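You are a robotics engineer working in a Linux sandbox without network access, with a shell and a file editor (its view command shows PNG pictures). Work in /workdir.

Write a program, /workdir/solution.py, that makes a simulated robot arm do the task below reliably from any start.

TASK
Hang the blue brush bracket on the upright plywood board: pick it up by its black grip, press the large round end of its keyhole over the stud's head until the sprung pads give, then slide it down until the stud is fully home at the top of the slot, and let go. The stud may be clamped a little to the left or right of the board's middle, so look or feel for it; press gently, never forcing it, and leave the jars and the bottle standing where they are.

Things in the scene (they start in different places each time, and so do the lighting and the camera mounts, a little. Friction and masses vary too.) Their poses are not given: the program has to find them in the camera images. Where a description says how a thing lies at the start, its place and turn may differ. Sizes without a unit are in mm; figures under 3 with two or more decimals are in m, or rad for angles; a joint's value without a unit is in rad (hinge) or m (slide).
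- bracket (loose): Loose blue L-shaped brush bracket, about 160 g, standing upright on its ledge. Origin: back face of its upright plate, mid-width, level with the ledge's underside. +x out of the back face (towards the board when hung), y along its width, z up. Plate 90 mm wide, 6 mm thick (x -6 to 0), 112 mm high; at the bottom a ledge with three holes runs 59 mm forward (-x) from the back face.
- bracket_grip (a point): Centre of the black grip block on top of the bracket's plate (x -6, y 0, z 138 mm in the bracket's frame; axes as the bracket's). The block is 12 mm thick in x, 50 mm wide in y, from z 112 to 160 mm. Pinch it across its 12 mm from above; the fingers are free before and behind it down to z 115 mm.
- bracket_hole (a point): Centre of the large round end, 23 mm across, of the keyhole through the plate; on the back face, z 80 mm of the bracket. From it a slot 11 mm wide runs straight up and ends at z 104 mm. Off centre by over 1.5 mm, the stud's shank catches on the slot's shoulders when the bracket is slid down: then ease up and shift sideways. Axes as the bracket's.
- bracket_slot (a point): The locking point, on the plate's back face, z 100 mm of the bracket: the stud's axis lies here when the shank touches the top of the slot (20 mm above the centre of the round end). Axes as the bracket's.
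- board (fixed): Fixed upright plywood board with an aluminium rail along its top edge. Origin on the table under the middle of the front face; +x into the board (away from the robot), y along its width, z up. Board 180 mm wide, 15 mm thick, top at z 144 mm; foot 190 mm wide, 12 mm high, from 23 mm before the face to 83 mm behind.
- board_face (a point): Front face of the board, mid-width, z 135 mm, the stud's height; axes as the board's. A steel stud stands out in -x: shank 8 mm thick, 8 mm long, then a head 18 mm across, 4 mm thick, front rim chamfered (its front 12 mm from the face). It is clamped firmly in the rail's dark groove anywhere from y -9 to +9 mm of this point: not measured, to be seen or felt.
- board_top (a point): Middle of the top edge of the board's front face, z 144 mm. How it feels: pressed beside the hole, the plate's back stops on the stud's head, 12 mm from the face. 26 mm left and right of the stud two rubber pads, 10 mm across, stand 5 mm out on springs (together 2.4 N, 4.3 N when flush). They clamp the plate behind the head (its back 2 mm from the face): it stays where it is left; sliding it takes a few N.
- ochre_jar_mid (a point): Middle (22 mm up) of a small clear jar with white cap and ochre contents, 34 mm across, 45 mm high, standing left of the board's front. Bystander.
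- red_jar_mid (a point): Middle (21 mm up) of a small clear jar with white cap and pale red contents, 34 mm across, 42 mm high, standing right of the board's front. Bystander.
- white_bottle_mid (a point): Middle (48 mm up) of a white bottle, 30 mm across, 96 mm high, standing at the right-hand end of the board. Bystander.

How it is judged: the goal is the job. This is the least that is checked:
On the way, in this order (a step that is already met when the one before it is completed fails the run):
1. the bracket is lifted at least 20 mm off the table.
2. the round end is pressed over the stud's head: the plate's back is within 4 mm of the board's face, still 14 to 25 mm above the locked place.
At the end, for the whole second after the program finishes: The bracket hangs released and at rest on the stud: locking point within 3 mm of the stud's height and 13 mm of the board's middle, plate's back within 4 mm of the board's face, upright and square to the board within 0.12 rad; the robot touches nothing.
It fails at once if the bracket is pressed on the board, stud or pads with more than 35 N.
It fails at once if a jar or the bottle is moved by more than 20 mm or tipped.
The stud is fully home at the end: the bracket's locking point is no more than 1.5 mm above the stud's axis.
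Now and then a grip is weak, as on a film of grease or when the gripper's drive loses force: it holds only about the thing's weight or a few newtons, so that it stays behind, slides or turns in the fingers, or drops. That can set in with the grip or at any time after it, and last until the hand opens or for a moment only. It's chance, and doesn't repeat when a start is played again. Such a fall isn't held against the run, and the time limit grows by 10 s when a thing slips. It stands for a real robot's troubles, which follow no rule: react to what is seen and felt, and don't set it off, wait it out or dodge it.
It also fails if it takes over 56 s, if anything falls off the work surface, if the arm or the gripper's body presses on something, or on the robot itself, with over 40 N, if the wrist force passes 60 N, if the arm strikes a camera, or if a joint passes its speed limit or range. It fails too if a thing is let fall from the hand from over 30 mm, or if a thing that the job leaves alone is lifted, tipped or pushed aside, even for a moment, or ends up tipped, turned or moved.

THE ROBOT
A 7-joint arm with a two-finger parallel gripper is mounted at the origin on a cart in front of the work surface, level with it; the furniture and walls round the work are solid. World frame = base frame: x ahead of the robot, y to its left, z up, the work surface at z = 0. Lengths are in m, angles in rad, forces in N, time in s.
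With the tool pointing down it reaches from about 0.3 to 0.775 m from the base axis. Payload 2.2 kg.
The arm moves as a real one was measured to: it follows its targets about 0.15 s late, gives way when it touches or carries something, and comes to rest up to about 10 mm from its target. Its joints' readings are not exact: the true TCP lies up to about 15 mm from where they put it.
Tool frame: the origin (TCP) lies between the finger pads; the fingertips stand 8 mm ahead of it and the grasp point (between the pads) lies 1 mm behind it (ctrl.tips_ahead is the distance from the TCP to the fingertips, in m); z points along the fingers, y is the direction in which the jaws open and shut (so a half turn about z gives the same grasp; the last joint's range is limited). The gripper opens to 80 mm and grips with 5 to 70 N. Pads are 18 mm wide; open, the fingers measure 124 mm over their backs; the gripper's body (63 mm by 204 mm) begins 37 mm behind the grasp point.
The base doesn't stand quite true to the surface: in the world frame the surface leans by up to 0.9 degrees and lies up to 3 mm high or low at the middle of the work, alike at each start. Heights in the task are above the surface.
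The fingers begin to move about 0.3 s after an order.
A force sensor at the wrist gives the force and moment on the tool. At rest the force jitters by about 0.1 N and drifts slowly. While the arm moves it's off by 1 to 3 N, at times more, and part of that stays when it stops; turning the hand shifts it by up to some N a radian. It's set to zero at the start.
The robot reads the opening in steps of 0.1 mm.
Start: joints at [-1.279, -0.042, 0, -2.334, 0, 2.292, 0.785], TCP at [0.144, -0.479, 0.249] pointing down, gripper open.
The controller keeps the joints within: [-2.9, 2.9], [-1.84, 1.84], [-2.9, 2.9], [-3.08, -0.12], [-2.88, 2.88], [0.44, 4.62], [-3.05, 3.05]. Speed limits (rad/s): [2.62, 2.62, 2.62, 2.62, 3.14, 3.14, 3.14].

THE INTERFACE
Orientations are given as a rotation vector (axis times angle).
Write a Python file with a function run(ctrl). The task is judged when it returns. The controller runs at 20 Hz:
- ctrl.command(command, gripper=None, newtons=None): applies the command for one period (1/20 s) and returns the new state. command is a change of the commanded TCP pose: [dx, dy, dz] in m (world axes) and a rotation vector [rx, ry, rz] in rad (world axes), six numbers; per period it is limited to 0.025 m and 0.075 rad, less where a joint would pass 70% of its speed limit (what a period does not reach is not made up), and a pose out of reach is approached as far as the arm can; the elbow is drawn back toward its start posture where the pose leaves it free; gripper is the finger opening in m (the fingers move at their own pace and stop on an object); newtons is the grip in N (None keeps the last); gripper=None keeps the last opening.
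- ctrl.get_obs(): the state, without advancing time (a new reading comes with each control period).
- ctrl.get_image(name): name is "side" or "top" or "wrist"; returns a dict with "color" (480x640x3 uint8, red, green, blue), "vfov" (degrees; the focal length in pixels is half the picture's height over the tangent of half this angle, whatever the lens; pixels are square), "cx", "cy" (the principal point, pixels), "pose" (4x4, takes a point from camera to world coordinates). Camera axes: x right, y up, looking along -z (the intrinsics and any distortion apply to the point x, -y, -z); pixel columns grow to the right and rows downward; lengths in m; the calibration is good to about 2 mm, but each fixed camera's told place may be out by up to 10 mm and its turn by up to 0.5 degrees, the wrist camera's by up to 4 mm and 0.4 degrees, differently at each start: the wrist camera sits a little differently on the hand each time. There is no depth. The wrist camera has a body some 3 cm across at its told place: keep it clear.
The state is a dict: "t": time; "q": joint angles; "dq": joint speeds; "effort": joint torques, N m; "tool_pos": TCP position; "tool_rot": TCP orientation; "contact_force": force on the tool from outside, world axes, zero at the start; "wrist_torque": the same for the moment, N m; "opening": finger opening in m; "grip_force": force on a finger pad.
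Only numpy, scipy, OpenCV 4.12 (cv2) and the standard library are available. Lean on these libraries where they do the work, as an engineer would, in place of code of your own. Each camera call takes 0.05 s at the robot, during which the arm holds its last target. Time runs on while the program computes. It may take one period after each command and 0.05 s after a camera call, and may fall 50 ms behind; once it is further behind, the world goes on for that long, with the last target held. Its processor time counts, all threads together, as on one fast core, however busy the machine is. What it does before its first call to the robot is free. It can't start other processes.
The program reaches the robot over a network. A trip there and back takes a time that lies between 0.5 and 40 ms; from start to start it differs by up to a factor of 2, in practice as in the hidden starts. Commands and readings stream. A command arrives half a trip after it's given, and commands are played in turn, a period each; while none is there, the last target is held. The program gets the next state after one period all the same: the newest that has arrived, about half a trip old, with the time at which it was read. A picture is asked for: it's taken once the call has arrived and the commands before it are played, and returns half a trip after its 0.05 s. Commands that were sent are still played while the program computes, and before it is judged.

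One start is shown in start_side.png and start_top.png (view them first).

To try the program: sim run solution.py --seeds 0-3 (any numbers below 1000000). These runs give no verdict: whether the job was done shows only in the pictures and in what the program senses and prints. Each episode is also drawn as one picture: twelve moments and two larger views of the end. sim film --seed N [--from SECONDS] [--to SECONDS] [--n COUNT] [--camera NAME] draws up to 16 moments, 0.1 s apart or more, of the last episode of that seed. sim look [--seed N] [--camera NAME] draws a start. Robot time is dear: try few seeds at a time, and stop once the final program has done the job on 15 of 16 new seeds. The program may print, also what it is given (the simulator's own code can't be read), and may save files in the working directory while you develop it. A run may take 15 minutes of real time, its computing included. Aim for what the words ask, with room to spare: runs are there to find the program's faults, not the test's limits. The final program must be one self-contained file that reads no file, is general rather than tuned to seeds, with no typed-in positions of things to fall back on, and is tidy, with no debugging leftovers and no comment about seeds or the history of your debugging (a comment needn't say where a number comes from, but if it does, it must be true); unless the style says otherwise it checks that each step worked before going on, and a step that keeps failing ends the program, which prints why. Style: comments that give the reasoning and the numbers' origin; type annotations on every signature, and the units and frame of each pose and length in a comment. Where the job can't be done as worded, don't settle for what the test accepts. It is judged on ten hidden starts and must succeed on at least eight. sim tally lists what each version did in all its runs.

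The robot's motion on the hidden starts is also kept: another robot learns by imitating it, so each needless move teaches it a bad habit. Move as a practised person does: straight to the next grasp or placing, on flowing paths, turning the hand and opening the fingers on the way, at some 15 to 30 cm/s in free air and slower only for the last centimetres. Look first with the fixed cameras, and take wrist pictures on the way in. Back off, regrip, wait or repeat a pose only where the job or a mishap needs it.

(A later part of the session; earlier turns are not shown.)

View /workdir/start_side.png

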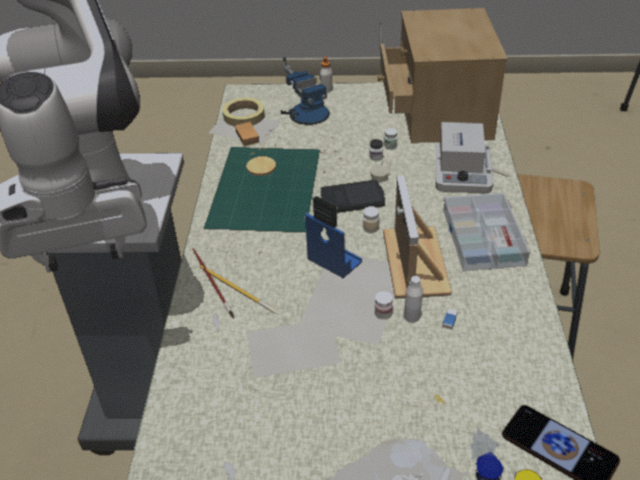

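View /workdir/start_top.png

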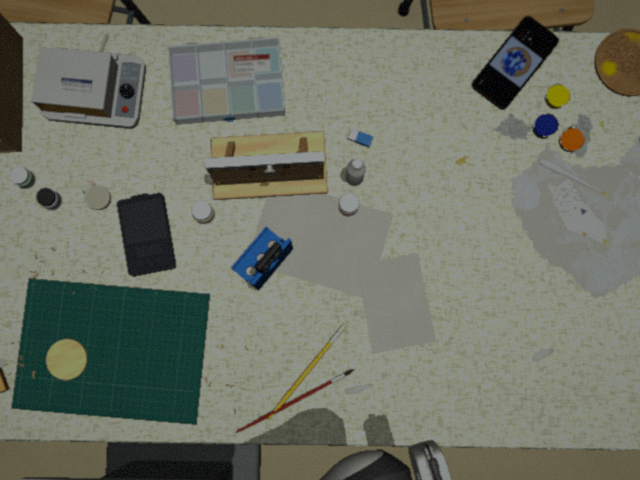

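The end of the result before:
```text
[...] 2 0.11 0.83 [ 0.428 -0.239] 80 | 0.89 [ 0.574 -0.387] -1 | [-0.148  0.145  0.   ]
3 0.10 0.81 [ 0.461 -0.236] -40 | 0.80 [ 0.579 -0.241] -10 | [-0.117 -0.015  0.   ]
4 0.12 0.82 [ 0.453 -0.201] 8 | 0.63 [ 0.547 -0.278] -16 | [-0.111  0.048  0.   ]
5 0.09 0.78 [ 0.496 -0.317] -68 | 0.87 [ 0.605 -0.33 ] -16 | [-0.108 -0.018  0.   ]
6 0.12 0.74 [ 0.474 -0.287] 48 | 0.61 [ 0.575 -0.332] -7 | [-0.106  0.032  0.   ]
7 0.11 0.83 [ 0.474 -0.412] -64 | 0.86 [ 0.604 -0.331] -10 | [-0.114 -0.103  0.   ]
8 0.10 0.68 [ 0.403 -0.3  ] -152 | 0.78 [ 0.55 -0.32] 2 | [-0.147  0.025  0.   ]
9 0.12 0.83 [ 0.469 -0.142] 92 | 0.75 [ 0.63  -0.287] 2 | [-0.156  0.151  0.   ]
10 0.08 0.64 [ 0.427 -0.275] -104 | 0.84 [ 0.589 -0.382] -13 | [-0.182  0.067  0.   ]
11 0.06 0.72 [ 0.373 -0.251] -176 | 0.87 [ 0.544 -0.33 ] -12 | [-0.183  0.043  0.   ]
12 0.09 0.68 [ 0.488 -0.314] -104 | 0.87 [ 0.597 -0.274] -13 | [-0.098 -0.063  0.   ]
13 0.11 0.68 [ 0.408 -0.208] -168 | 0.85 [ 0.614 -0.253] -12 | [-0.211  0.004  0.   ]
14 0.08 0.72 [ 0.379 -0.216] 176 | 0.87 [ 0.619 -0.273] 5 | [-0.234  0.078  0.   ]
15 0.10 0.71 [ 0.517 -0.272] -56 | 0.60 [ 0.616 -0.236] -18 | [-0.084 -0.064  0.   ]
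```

```bash
cd /workdir; (sed '/^if __name__/,$d' dev/lib0.py; cat <<'E'
import pickle
def run(ctrl):
    log=[];ims=[]
    top=ctrl.get_image('top');ims.append(('top',top,ctrl.get_obs()));ims.append(('side',ctrl.get_image('side'),ctrl.get_obs()))
    (_,B),(_,W)=coarse(View(top))
    o=ctrl.get_obs();cmd=[o['tool_pos'].copy(),Rot.from_rotvec(o['tool_rot'])]
    def R(y): return Rot.from_euler('z',y)*Rot.from_euler('x',np.pi)
    st={'yaw':yaw(pose(rv=o['tool_rot']))}
    def step(p,y,g=None):
        r=R(y);o=ctrl.command(np.r_[p-cmd[0],(r*cmd[1].inv()).as_rotvec()],g);cmd[0]=p.copy();cmd[1]=r;st['yaw']=y
        log.append((p.copy(),y,o));return o
    def snap(tag):
        im=ctrl.get_image('wrist');ims.append((tag,im,ctrl.get_obs()))
    def move(p,y,T,g=None,snaps=()):
        p0,y0=cmd[0].copy(),st['yaw'];n=int(T*20)
        for i in range(1,n+1):
            s=i/n;s=s*s*(3-2*s);step(p0+(p-p0)*s,y0+(y-y0)*s,g)
            if i in snaps: snap('mv')
    def hold(T):
        for i in range(int(T*20)): step(cmd[0],st['yaw'])
    yb=yaw(B)-np.pi/2
    g=ap(B,np.array([-.006,0,.138]))
    move(g+[0,0,.10],yb,2,snaps=(20,26,32,38));hold(.6);snap('hover')
    move(g+[0,0,.04],yb,.7,snaps=(7,));hold(.6);snap('low')
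    yw=yaw(W)-np.pi/2
    move(ap(W,np.array([-.06,0,.20])),yw,1.2,0.012);hold(.8);snap('b60')
    move(ap(W,np.array([-.03,0,.195])),yw,.6);hold(.6);snap('b30')
    for ax in (0,1,2):
        for sg in (1,-1):
            d=np.zeros(3);d[ax]=sg*.0004
            for i in range(20): step(cmd[0]+d,yw)
            hold(.3)
    pickle.dump((log,ims,B,W),open('/workdir/data/ex1.pkl','wb'))
E
) > dev/ex1.py; sim run dev/ex1.py --seeds 3; python3 -c "
import pickle,cv2,numpy as np
log,ims,B,W=pickle.load(open('data/ex1.pkl','rb'))
a=[i[1]['color'][...,::-1] for i in ims[2:]]
cv2.imwrite('m.png',np.vstack([np.hstack(a[3*i:3*i+3]) for i in range(3)]))
"; python3 -c "import matplotlib; print(matplotlib.__version__)"
```

View /workdir/m.png

```text
seed 3: ran (17.02 s, 0.11 s of it while the program computed)
  peaks (forces smoothed over 0.04 s; joint_speed as a share of its limit): {'wrist_N': 2.33, 'joint_speed': 0.43}
seed 3 drawn, picture: /workdir/pics/film_17_3.png
1 run
Traceback (most recent call last):
  File "<string>", line 1, in <module>
    import matplotlib; print(matplotlib.__version__)
    ^^^^^^^^^^^^^^^^^
ModuleNotFoundError: No module named 'matplotlib'
```

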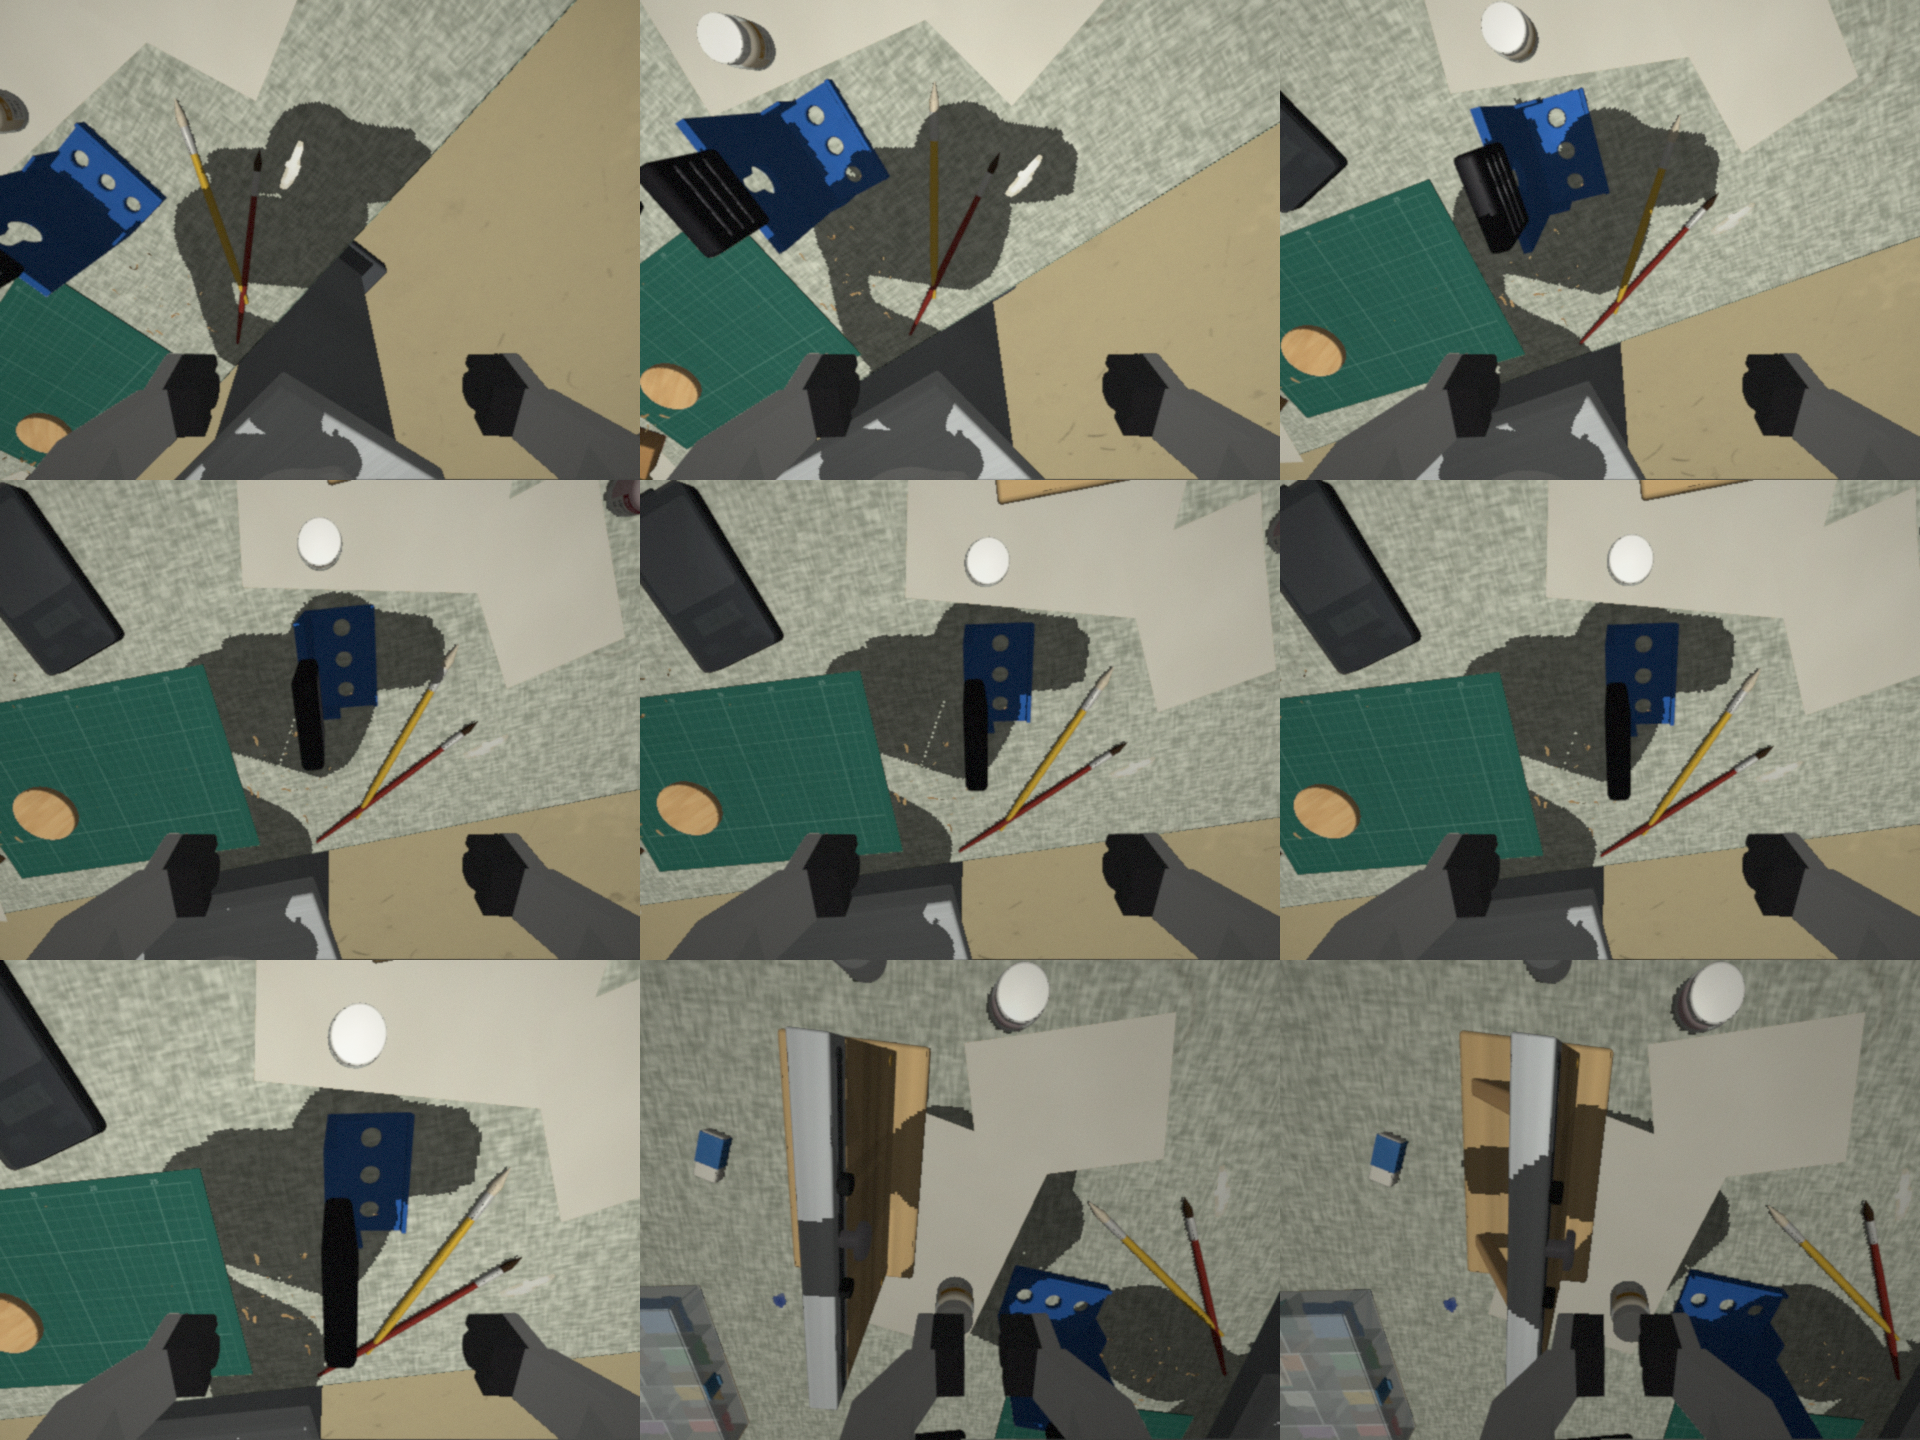

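```bash
cd /workdir; python3 -c "
import pickle,cv2,numpy as np
from scipy.spatial.transform import Rotation as Rot
np.set_printoptions(precision=2,suppress=True,linewidth=200)
log,ims,B,W=pickle.load(open('data/ex1.pkl','rb'))
def z(i,x0,x1,y0,y1,k): 
    a=ims[i][1]['color'][y0:y1,x0:x1,::-1]/255.
    return cv2.resize((a**.55*255).astype(np.uint8),None,fx=k,fy=k,interpolation=cv2.INTER_CUBIC)
cv2.imwrite('m.png',np.hstack([z(9,130,300,50,460,4),z(10,170,340,50,460,4),z(8,300,440,50,460,4)]))
cv2.imwrite('m2.png',np.hstack([z(2,0,180,70,310,4),z(3,0,270,70,310,4)]))
for k,(p,y,o) in enumerate(log):
    if k%2: continue
    e=(Rot.from_rotvec(o['tool_rot'])*(Rot.from_euler('z',y)*Rot.from_euler('x',np.pi)).inv()).as_rotvec()
    print('%.2f'%o['t'],p*1000,(o['tool_pos']-p)*1000,np.degrees(e),o['contact_force'],'%.1f'%(o['opening']*1000))
for t,im,o in ims[2:]:
    T=np.eye(4);T[:3,:3]=Rot.from_rotvec(o['tool_rot']).as_matrix();T[:3,3]=o['tool_pos'];X=np.linalg.inv(T)@im['pose'];print(t,o['t'],X[:3,3]*1000,np.degrees(Rot.from_matrix(X[:3,:3]@np.diag([1,-1,-1])).as_rotvec()))
"
```

View /workdir/m.png

View /workdir/m2.png

```text
0.28 [ 144.14 -477.65  248.58] [-0.52 -0.42  0.02] [ 0.09  0.03 -0.12] [-0.19  0.01 -0.04] 80.5
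0.38 [ 148.16 -474.34  248.43] [-4.53 -3.73  0.17] [ 0.09  0.03 -1.01] [-0.16 -0.09 -0.08] 80.5
0.47 [ 155.8  -468.06  248.15] [-10.99  -9.36   0.16] [ 0.12  0.05 -2.57] [-0.86 -1.31  0.28] 80.5
0.57 [ 166.64 -459.16  247.74] [-16.41 -15.27  -0.77] [ 0.28  0.13 -4.28] [-1.75  0.09  1.18] 80.5
0.68 [ 180.24 -447.99  247.23] [-19.53 -20.48  -2.63] [ 0.56  0.28 -5.77] [-0.71  0.42 -0.11] 80.5
0.78 [ 196.18 -434.9   246.64] [-21.67 -24.61  -4.13] [ 0.83  0.48 -6.94] [-0.95 -1.09 -1.65] 80.5
0.88 [ 214.03 -420.24  245.97] [-23.87 -27.52  -4.36] [ 0.96  0.7  -7.89] [ 0.92  0.95 -0.32] 80.5
0.97 [ 233.37 -404.35  245.25] [-26.16 -29.26  -3.71] [ 0.98  0.92 -8.62] [ 0.15  0.43 -1.15] 80.5
1.07 [ 253.78 -387.59  244.48] [-28.19 -29.96  -2.87] [ 0.93  1.19 -9.14] [-0.21  0.12 -1.75] 80.5
1.18 [ 274.83 -370.3   243.7 ] [-29.73 -29.89  -2.26] [ 0.86  1.45 -9.48] [ 0.4  -0.01  0.22] 80.5
1.34 [ 296.08 -352.84  242.9 ] [-16.86 -17.34  -2.15] [ 0.78  1.6  -6.67] [1.79 0.92 1.71] 80.5
1.44 [ 317.13 -335.55  242.12] [-24.65 -22.62  -1.63] [ 0.58  1.67 -8.25] [1.08 0.34 0.68] 80.5
1.54 [ 337.54 -318.79  241.35] [-32.55 -28.6   -1.23] [ 0.5   1.6  -9.19] [-1.63 -3.5  -1.45] 80.5
1.71 [ 356.88 -302.9   240.63] [-19.17 -14.55  -0.4 ] [ 0.21  1.39 -6.27] [2.95 1.2  1.43] 80.5
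1.81 [ 374.73 -288.23  239.96] [-23.87 -15.55   0.35] [-0.02  1.33 -7.3 ] [ 0.8   0.04 -0.75] 80.5
1.91 [ 390.67 -275.14  239.37] [-30.16 -18.88   1.39] [-0.25  1.17 -7.67] [-0.63 -1.69 -1.2 ] 80.5
2.07 [ 404.27 -263.97  238.86] [-20.49  -8.33   2.97] [-0.49  0.85 -5.16] [-1.24  0.47  0.97] 80.5
2.17 [ 415.11 -255.07  238.46] [-20.18  -7.01   2.96] [-0.43  0.76 -5.23] [-0.41  1.05 -0.39] 80.5
2.27 [ 422.75 -248.8   238.17] [-19.76  -7.39   2.61] [-0.31  0.67 -4.76] [ 0.77  0.11 -0.33] 80.5
2.43 [ 426.77 -245.49  238.02] [-9.74 -0.23  1.76] [-0.06  0.5  -2.55] [ 0.36 -0.07  1.14] 80.5
2.53 [ 427.29 -245.06  238.  ] [-5.88  2.58  1.07] [ 0.06  0.47 -1.74] [-0.15  0.07  0.35] 80.5
2.63 [ 427.29 -245.06  238.  ] [-4.39  3.14  0.7 ] [ 0.12  0.46 -1.26] [ 0.29  0.23 -0.57] 80.5
2.73 [ 427.29 -245.06  238.  ] [-4.19  2.83  0.67] [ 0.13  0.45 -1.07] [-0.08  0.09 -0.1 ] 80.5
2.83 [ 427.29 -245.06  238.  ] [-4.33  2.47  0.77] [ 0.15  0.42 -1.01] [-0.38 -0.03 -0.19] 80.5
2.93 [ 427.29 -245.06  238.  ] [-4.34  2.46  0.82] [ 0.17  0.41 -0.99] [-0.29 -0.02 -0.22] 80.5
3.03 [ 427.29 -245.06  238.  ] [-4.23  2.62  0.87] [ 0.19  0.39 -0.97] [-0.35 -0.15 -0.27] 80.5
3.20 [ 427.29 -245.06  237.13] [-4.12  2.77  1.84] [ 0.22  0.36 -0.96] [-0.21 -0.01 -0.23] 80.5
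3.30 [ 427.29 -245.06  230.92] [-4.11  2.8   8.  ] [ 0.24  0.35 -0.95] [-0.2  -0.17 -0.08] 80.5
3.40 [ 427.29 -245.06  220.51] [-4.19  2.99 16.94] [ 0.36  0.45 -0.95] [-0.71 -0.15  0.16] 80.5
3.50 [ 427.29 -245.06  208.  ] [-3.79  3.13 23.74] [ 0.58  0.52 -0.95] [-0.6  -0.4   0.95] 80.5
3.66 [ 427.29 -245.06  195.49] [-3.79  3.46 17.61] [ 1.01  0.64 -0.88] [-0.16 -0.16 -0.63] 80.5
3.76 [ 427.29 -245.06  185.08] [-3.22  3.03 18.01] [ 1.14  0.66 -0.79] [-0.1   0.15  0.18] 80.5
3.86 [ 427.29 -245.06  178.87] [-3.08  2.83 14.34] [ 1.18  0.64 -0.64] [-0.59  0.72 -0.75] 80.5
3.96 [ 427.29 -245.06  178.  ] [-3.13  2.88  5.87] [ 1.22  0.65 -0.5 ] [-0.25 -0.35 -0.33] 80.5
4.06 [ 427.29 -245.06  178.  ] [-2.64  2.64  0.23] [ 1.25  0.62 -0.42] [-0.08 -0.73 -0.49] 80.5
4.16 [ 427.29 -245.06  178.  ] [-2.23  2.41 -0.85] [ 1.21  0.55 -0.41] [-0.25 -0.11  0.05] 80.5
4.26 [ 427.29 -245.06  178.  ] [-1.86  2.35 -0.73] [ 1.14  0.49 -0.39] [-0.25  0.   -0.13] 80.5
4.36 [ 427.29 -245.06  178.  ] [-1.78  2.4  -0.74] [ 1.12  0.49 -0.37] [-0.27 -0.19 -0.02] 80.5
4.46 [ 427.29 -245.06  178.  ] [-1.78  2.34 -0.76] [ 1.1   0.49 -0.37] [-0.66  0.04 -0.03] 80.5
4.62 [ 427.73 -245.77  178.11] [-2.27  2.96 -0.91] [1.07 0.51 0.03] [-0.57  0.03  0.02] 80.5
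4.72 [ 431.01 -251.09  178.95] [-5.54  8.16 -1.73] [1.07 0.47 3.1 ] [-0.35  0.42 -0.3 ] 80.5
4.83 [ 436.99 -260.81  180.47] [-11.27  15.99  -2.37] [0.98 0.31 7.93] [-0.66  1.35 -1.16] 80.5
4.92 [ 445.07 -273.93  182.52] [-16.83  22.95  -0.8 ] [ 0.63 -0.18 12.45] [-0.02  0.84 -1.89] 79.3
5.03 [ 454.65 -289.5   184.96] [-20.47  27.78   1.35] [ 0.09 -0.88 16.11] [ 0.82  0.37 -0.81] 71.3
5.12 [ 465.13 -306.52  187.63] [-22.22  30.48   2.15] [-0.5  -1.59 18.85] [ 0.5  -0.62 -0.09] 61.5
5.22 [ 475.91 -324.04  190.37] [-23.14  31.62   1.45] [-0.88 -1.95 20.98] [-0.41 -3.35  0.32] 51.5
5.33 [ 486.39 -341.06  193.04] [-23.22  31.02   0.6 ] [-1.07 -1.98 22.5 ] [ 0.73 -1.12 -0.03] 41.5
5.42 [ 495.97 -356.63  195.48] [-22.34  28.59   0.22] [-1.23 -1.85 23.07] [-0.04  0.14  0.65] 31.5
5.53 [ 504.05 -369.75  197.53] [-20.57  24.47   0.2 ] [-1.38 -1.6  22.21] [-0.59 -0.01 -0.53] 21.5
5.62 [ 510.03 -379.46  199.05] [-17.75  18.75   0.31] [-1.51 -1.27 19.68] [ 0.35 -0.51  0.59] 13.6
5.72 [ 513.31 -384.79  199.89] [-13.41  11.76   0.4 ] [-1.53 -1.   15.69] [-1.11 -0.07  2.03] 12.2
5.83 [ 513.75 -385.5   200.  ] [-7.78  4.13  0.47] [-1.4  -0.84 10.81] [ 0.69 -0.82 -0.34] 12.1
5.92 [ 513.75 -385.5   200.  ] [-4.01  0.23 -0.16] [-1.23 -0.66  7.85] [-0.77  0.34 -0.36] 12.1
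6.03 [ 513.75 -385.5   200.  ] [-2.44 -0.34 -0.87] [-1.09 -0.51  6.62] [-0.23 -0.27 -0.44] 12.1
6.12 [ 513.75 -385.5   200.  ] [-2.19 -0.14 -0.78] [-1.02 -0.44  6.11] [-0.02 -0.14 -0.33] 12.1
6.22 [ 513.75 -385.5   200.  ] [-2.16 -0.17 -0.56] [-1.   -0.42  5.89] [-0.31  0.14 -0.18] 12.1
6.33 [ 513.75 -385.5   200.  ] [-2.17 -0.15 -0.52] [-1.   -0.41  5.79] [-0.17  0.08 -0.16] 12.1
6.42 [ 513.75 -385.5   200.  ] [-2.18 -0.13 -0.53] [-0.99 -0.41  5.74] [-0.12 -0.01 -0.16] 12.1
6.53 [ 513.75 -385.5   200.  ] [-2.18 -0.14 -0.52] [-0.99 -0.41  5.71] [-0.27  0.03 -0.12] 12.1
6.69 [ 514.34 -385.51  199.9 ] [-2.78 -0.13 -0.43] [-0.99 -0.41  5.68] [-0.23  0.19 -0.17] 12.1
6.79 [ 518.43 -385.58  199.22] [-6.85 -0.07  0.3 ] [-0.99 -0.41  5.66] [-0.08  0.19 -0.22] 12.1
6.89 [ 525.03 -385.69  198.12] [-12.72  -0.1    1.79] [-1.02 -0.45  5.63] [-0.45 -0.24 -0.67] 12.1
6.99 [ 532.46 -385.82  196.88] [-16.55   0.35   3.44] [-1.03 -0.57  5.62] [ 0.27 -0.2  -0.68] 12.1
7.09 [ 539.06 -385.94  195.78] [-16.59   1.43   4.02] [-1.03 -0.7   5.63] [0.64 0.08 0.17] 12.1
7.19 [ 543.15 -386.01  195.1 ] [-13.09   2.28   3.16] [-1.   -0.77  5.64] [-0.08 -0.29 -0.33] 12.1
7.29 [ 543.74 -386.02  195.  ] [-7.22  2.22  1.28] [-0.95 -0.77  5.63] [-0.08 -0.31 -0.51] 12.1
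7.39 [ 543.74 -386.02  195.  ] [-3.57  1.33 -0.29] [-0.89 -0.71  5.59] [ 0.07 -0.16 -0.71] 12.1
7.49 [ 543.74 -386.02  195.  ] [-2.43  0.55 -0.87] [-0.84 -0.63  5.56] [ 0.2  -0.12 -0.38] 12.1
7.59 [ 543.74 -386.02  195.  ] [-2.19  0.43 -0.51] [-0.81 -0.6   5.54] [-0.17 -0.16 -0.25] 12.1
7.69 [ 543.74 -386.02  195.  ] [-2.1   0.37 -0.16] [-0.8  -0.58  5.53] [-0.27 -0.2  -0.38] 12.1
7.79 [ 543.74 -386.02  195.  ] [-2.14  0.38 -0.14] [-0.79 -0.57  5.52] [-0.27 -0.26 -0.4 ] 12.1
7.96 [ 544.14 -386.02  195.  ] [-2.56  0.41 -0.17] [-0.78 -0.56  5.51] [-0.1  -0.22 -0.3 ] 12.1
8.06 [ 544.94 -386.02  195.  ] [-3.34  0.41 -0.15] [-0.78 -0.56  5.5 ] [ 0.   -0.13 -0.31] 12.1
8.16 [ 545.74 -386.02  195.  ] [-3.92  0.47  0.06] [-0.79 -0.58  5.49] [-0.32 -0.21 -0.44] 12.1
8.26 [ 546.54 -386.02  195.  ] [-4.11  0.72  0.41] [-0.78 -0.61  5.48] [-0.71  0.18 -0.13] 12.1
8.36 [ 547.34 -386.02  195.  ] [-4.11  0.94  0.59] [-0.77 -0.63  5.48] [-0.03 -0.16 -0.22] 12.1
8.46 [ 548.14 -386.02  195.  ] [-4.1   1.06  0.52] [-0.75 -0.65  5.47] [-0.22 -0.16 -0.14] 12.1
8.56 [ 548.94 -386.02  195.  ] [-4.07  1.08  0.41] [-0.74 -0.66  5.47] [ 0.15 -0.09 -0.59] 12.1
8.66 [ 549.74 -386.02  195.  ] [-4.04  1.08  0.34] [-0.72 -0.67  5.46] [-0.17  0.19 -0.37] 12.1
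8.76 [ 550.54 -386.02  195.  ] [-4.    1.11  0.35] [-0.71 -0.68  5.45] [-0.23  0.13 -0.4 ] 12.1
8.86 [ 551.34 -386.02  195.  ] [-3.95  1.18  0.37] [-0.69 -0.69  5.45] [-0.16 -0.13 -0.53] 12.1
8.96 [ 551.74 -386.02  195.  ] [-3.55  1.2   0.39] [-0.68 -0.7   5.44] [ 0.19 -0.05 -0.33] 12.1
9.06 [ 551.74 -386.02  195.  ] [-2.78  1.22  0.38] [-0.66 -0.71  5.43] [-0.05  0.18 -0.45] 12.1
9.16 [ 551.74 -386.02  195.  ] [-2.42  1.19  0.26] [-0.65 -0.7   5.43] [ 0.02 -0.02 -0.24] 12.1
9.26 [ 551.34 -386.02  195.  ] [-1.93  1.14  0.2 ] [-0.64 -0.69  5.42] [-0.24  0.03 -0.25] 12.1
9.36 [ 550.54 -386.02  195.  ] [-1.13  1.14  0.19] [-0.64 -0.69  5.42] [-0.21 -0.12 -0.13] 12.1
9.46 [ 549.74 -386.02  195.  ] [-0.4   1.17  0.14] [-0.62 -0.67  5.42] [-0.34 -0.13 -0.22] 12.1
9.56 [ 548.94 -386.02  195.  ] [0.35 1.23 0.12] [-0.61 -0.66  5.42] [-0.2  -0.29 -0.02] 12.1
9.66 [ 548.14 -386.02  195.  ] [1.07 1.26 0.08] [-0.6  -0.64  5.41] [-0.15 -0.05 -0.23] 12.1
9.76 [ 547.34 -386.02  195.  ] [1.66 1.11 0.04] [-0.58 -0.62  5.39] [-0.09  0.05  0.01] 12.1
9.86 [ 546.54 -386.02  195.  ] [ 2.1   0.75 -0.  ] [-0.57 -0.6   5.35] [-0.29 -0.14 -0.24] 12.1
9.96 [ 545.74 -386.02  195.  ] [ 2.48  0.29 -0.02] [-0.56 -0.59  5.3 ] [-0.2  -0.23 -0.3 ] 12.1
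10.06 [ 544.94 -386.02  195.  ] [ 2.92 -0.06 -0.08] [-0.54 -0.57  5.25] [-0.14  0.14 -0.22] 12.1
10.16 [ 544.14 -386.02  195.  ] [ 3.35 -0.34 -0.23] [-0.53 -0.55  5.22] [-0.07 -0.04 -0.35] 12.1
10.26 [ 543.74 -386.02  195.  ] [ 3.23 -0.51 -0.62] [-0.5  -0.51  5.18] [-0.01 -0.46  0.09] 12.1
10.36 [ 543.74 -386.02  195.  ] [ 2.71 -0.67 -1.  ] [-0.46 -0.47  5.14] [-0.29 -0.36 -0.33] 12.1
10.46 [ 543.74 -386.02  195.  ] [ 2.51 -0.76 -1.15] [-0.45 -0.45  5.13] [-0.37 -0.22 -0.26] 12.1
10.56 [ 543.74 -385.62  195.  ] [ 2.5  -1.17 -1.13] [-0.45 -0.45  5.13] [-0.21  0.03 -0.25] 12.1
10.66 [ 543.74 -384.82  195.  ] [ 2.5  -1.95 -1.14] [-0.45 -0.45  5.13] [-0.22 -0.2  -0.15] 12.1
10.76 [ 543.74 -384.02  195.  ] [ 2.43 -2.66 -1.28] [-0.44 -0.44  5.13] [-0.2  -0.07 -0.53] 12.1
10.86 [ 543.74 -383.22  195.  ] [ 2.49 -2.97 -1.56] [-0.41 -0.42  5.16] [-0.01  0.09 -0.33] 12.1
10.96 [ 543.74 -382.42  195.  ] [ 2.68 -3.06 -1.86] [-0.36 -0.41  5.22] [-0.35 -0.03 -0.09] 12.1
11.06 [ 543.74 -381.62  195.  ] [ 2.89 -3.15 -2.15] [-0.31 -0.4   5.27] [-0.34  0.11  0.06] 12.1
11.16 [ 543.74 -380.82  195.  ] [ 3.07 -3.31 -2.42] [-0.27 -0.39  5.31] [-0.13 -0.02 -0.41] 12.1
11.26 [ 543.74 -380.02  195.  ] [ 3.21 -3.49 -2.7 ] [-0.23 -0.38  5.33] [-0.07 -0.15 -0.32] 12.1
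11.36 [ 543.74 -379.22  195.  ] [ 3.4  -3.65 -2.95] [-0.19 -0.37  5.34] [-0.17 -0.03 -0.19] 12.1
11.46 [ 543.74 -378.42  195.  ] [ 3.58 -3.79 -3.23] [-0.14 -0.35  5.34] [-0.45 -0.27 -0.39] 12.1
11.56 [ 543.74 -378.02  195.  ] [ 3.76 -3.53 -3.5 ] [-0.1  -0.34  5.33] [-0.26 -0.05 -0.36] 12.1
11.66 [ 543.74 -378.02  195.  ] [ 3.92 -2.95 -3.73] [-0.06 -0.33  5.32] [-0.06 -0.12 -0.23] 12.1
11.76 [ 543.74 -378.02  195.  ] [ 3.98 -2.73 -3.83] [-0.05 -0.33  5.32] [-0.19 -0.11 -0.45] 12.1
11.86 [ 543.74 -378.42  195.  ] [ 3.97 -2.33 -3.83] [-0.05 -0.33  5.31] [-0.13 -0.18 -0.53] 12.1
11.96 [ 543.74 -379.22  195.  ] [ 3.98 -1.54 -3.83] [-0.05 -0.33  5.31] [-0.19 -0.01 -0.46] 12.1
12.06 [ 543.74 -380.02  195.  ] [ 3.97 -0.74 -3.82] [-0.05 -0.33  5.31] [-0.18 -0.17 -0.27] 12.1
12.16 [ 543.74 -380.82  195.  ] [ 3.96  0.04 -3.82] [-0.05 -0.33  5.31] [-0.19 -0.17 -0.48] 12.1
12.26 [ 543.74 -381.62  195.  ] [ 3.82  0.63 -3.81] [-0.05 -0.33  5.29] [-0.07  0.05 -0.  ] 12.1
12.36 [ 543.74 -382.42  195.  ] [ 3.46  0.91 -3.81] [-0.05 -0.33  5.23] [ 0.14 -0.07 -0.34] 12.1
12.46 [ 543.74 -383.22  195.  ] [ 3.01  1.06 -3.82] [-0.05 -0.33  5.17] [-0.14 -0.25 -0.4 ] 12.1
12.56 [ 543.74 -384.02  195.  ] [ 2.61  1.31 -3.82] [-0.05 -0.33  5.11] [ 0.11 -0.07 -0.19] 12.1
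12.66 [ 543.74 -384.82  195.  ] [ 2.25  1.61 -3.83] [-0.05 -0.33  5.06] [-0.08 -0.01 -0.3 ] 12.1
12.76 [ 543.74 -385.62  195.  ] [ 1.94  1.94 -3.82] [-0.05 -0.33  5.01] [-0.18 -0.1  -0.42] 12.1
12.86 [ 543.74 -386.02  195.  ] [ 1.58  1.84 -3.81] [-0.05 -0.33  4.95] [-0.21 -0.02 -0.48] 12.1
12.96 [ 543.74 -386.02  195.  ] [ 1.34  1.31 -3.7 ] [-0.06 -0.34  4.91] [ 0.1  -0.   -0.28] 12.1
13.06 [ 543.74 -386.02  195.  ] [ 1.27  1.06 -3.6 ] [-0.07 -0.35  4.88] [-0.12 -0.15 -0.52] 12.1
13.16 [ 543.74 -386.02  195.4 ] [ 1.27  1.05 -3.99] [-0.07 -0.36  4.88] [-0.25  0.02 -0.42] 12.1
13.26 [ 543.74 -386.02  196.2 ] [ 1.29  1.03 -4.75] [-0.07 -0.36  4.88] [-0.32 -0.17 -0.66] 12.1
13.36 [ 543.74 -386.02  197.  ] [ 1.51  0.86 -5.23] [-0.1  -0.39  4.88] [-0.1  -0.04 -0.1 ] 12.1
13.46 [ 543.74 -386.02  197.8 ] [ 1.91  0.61 -5.48] [-0.14 -0.45  4.88] [ 0.26  0.03 -0.23] 12.1
13.56 [ 543.74 -386.02  198.6 ] [ 2.3   0.35 -5.73] [-0.18 -0.5   4.89] [-0.25 -0.1  -0.96] 12.1
13.66 [ 543.74 -386.02  199.4 ] [ 2.65  0.08 -6.01] [-0.23 -0.56  4.88] [-0.01  0.08 -0.27] 12.1
13.76 [ 543.74 -386.02  200.2 ] [ 3.01 -0.16 -6.29] [-0.27 -0.61  4.89] [-0.29 -0.21  0.02] 12.1
13.86 [ 543.74 -386.02  201.  ] [ 3.34 -0.38 -6.56] [-0.31 -0.66  4.89] [-0.19 -0.38 -0.32] 12.1
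13.96 [ 543.74 -386.02  201.8 ] [ 3.6  -0.56 -6.7 ] [-0.35 -0.71  4.89] [-0.26  0.08 -0.14] 12.1
14.06 [ 543.74 -386.02  202.6 ] [ 3.71 -0.64 -6.69] [-0.37 -0.75  4.89] [-0.82  0.08 -0.02] 12.1
14.16 [ 543.74 -386.02  203.  ] [ 3.71 -0.64 -6.25] [-0.38 -0.76  4.89] [-0.43  0.11 -0.13] 12.1
14.26 [ 543.74 -386.02  203.  ] [ 3.7  -0.62 -5.44] [-0.38 -0.76  4.89] [-0.25  0.07 -0.29] 12.1
14.36 [ 543.74 -386.02  203.  ] [ 3.64 -0.58 -5.07] [-0.37 -0.76  4.89] [-0.16 -0.01 -0.23] 12.1
14.46 [ 543.74 -386.02  202.6 ] [ 3.59 -0.57 -4.68] [-0.37 -0.75  4.89] [-0.06 -0.03 -0.37] 12.1
14.56 [ 543.74 -386.02  201.8 ] [ 3.58 -0.55 -3.89] [-0.36 -0.74  4.89] [-0.01 -0.03 -0.58] 12.1
14.66 [ 543.74 -386.02  201.  ] [ 3.55 -0.51 -3.11] [-0.35 -0.73  4.89] [-0.15 -0.05 -0.35] 12.1
14.76 [ 543.74 -386.02  200.2 ] [ 3.51 -0.48 -2.34] [-0.34 -0.72  4.89] [-0.15  0.07 -0.42] 12.1
14.86 [ 543.74 -386.02  199.4 ] [ 3.46 -0.46 -1.54] [-0.34 -0.71  4.89] [-0.06 -0.26 -0.35] 12.1
14.96 [ 543.74 -386.02  198.6 ] [ 3.43 -0.42 -0.77] [-0.33 -0.7   4.89] [-0.12  0.14 -0.41] 12.1
15.06 [ 543.74 -386.02  197.8 ] [ 3.34 -0.37 -0.07] [-0.32 -0.68  4.89] [-0.22 -0.24 -0.27] 12.1
15.16 [ 543.74 -386.02  197.  ] [ 3.06 -0.18  0.33] [-0.28 -0.64  4.89] [ 0.06 -0.06  0.16] 12.1
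15.26 [ 543.74 -386.02  196.2 ] [2.68 0.1  0.56] [-0.24 -0.59  4.89] [-0.31 -0.1  -0.26] 12.1
15.36 [ 543.74 -386.02  195.4 ] [2.3  0.36 0.82] [-0.2  -0.53  4.89] [-0.03  0.04 -0.02] 12.1
15.46 [ 543.74 -386.02  195.  ] [1.96 0.61 0.71] [-0.16 -0.48  4.89] [-0.04 -0.15 -0.38] 12.1
15.56 [ 543.74 -386.02  195.  ] [1.64 0.83 0.26] [-0.12 -0.43  4.88] [ 0.16 -0.13 -0.32] 12.1
15.66 [ 543.74 -386.02  195.  ] [1.52 0.89 0.1 ] [-0.11 -0.42  4.88] [ 0.12 -0.25 -0.18] 12.1
mv 1.2917 [ 78.44  11.24 -84.09] [-16.25 -17.01  91.15]
mv 1.6583 [ 75.52  11.02 -83.61] [-16.35 -17.09  91.07]
mv 2.0167 [ 74.97   4.24 -83.37] [-16.44 -16.94  90.34]
mv 2.3833 [ 75.1   -0.44 -84.16] [-16.54 -16.69  89.82]
hover 3.15 [ 78.42  -5.78 -83.95] [-16.56 -16.55  88.89]
mv 3.5583 [ 78.31  -5.92 -88.55] [-16.61 -16.43  88.91]
low 4.575 [ 78.43  -5.84 -83.99] [-16.54 -16.56  88.89]
b60 6.6417 [ 78.43  -5.84 -83.98] [-16.55 -16.55  88.88]
b30 7.9083 [ 78.43  -5.83 -83.98] [-16.54 -16.55  88.88]
```

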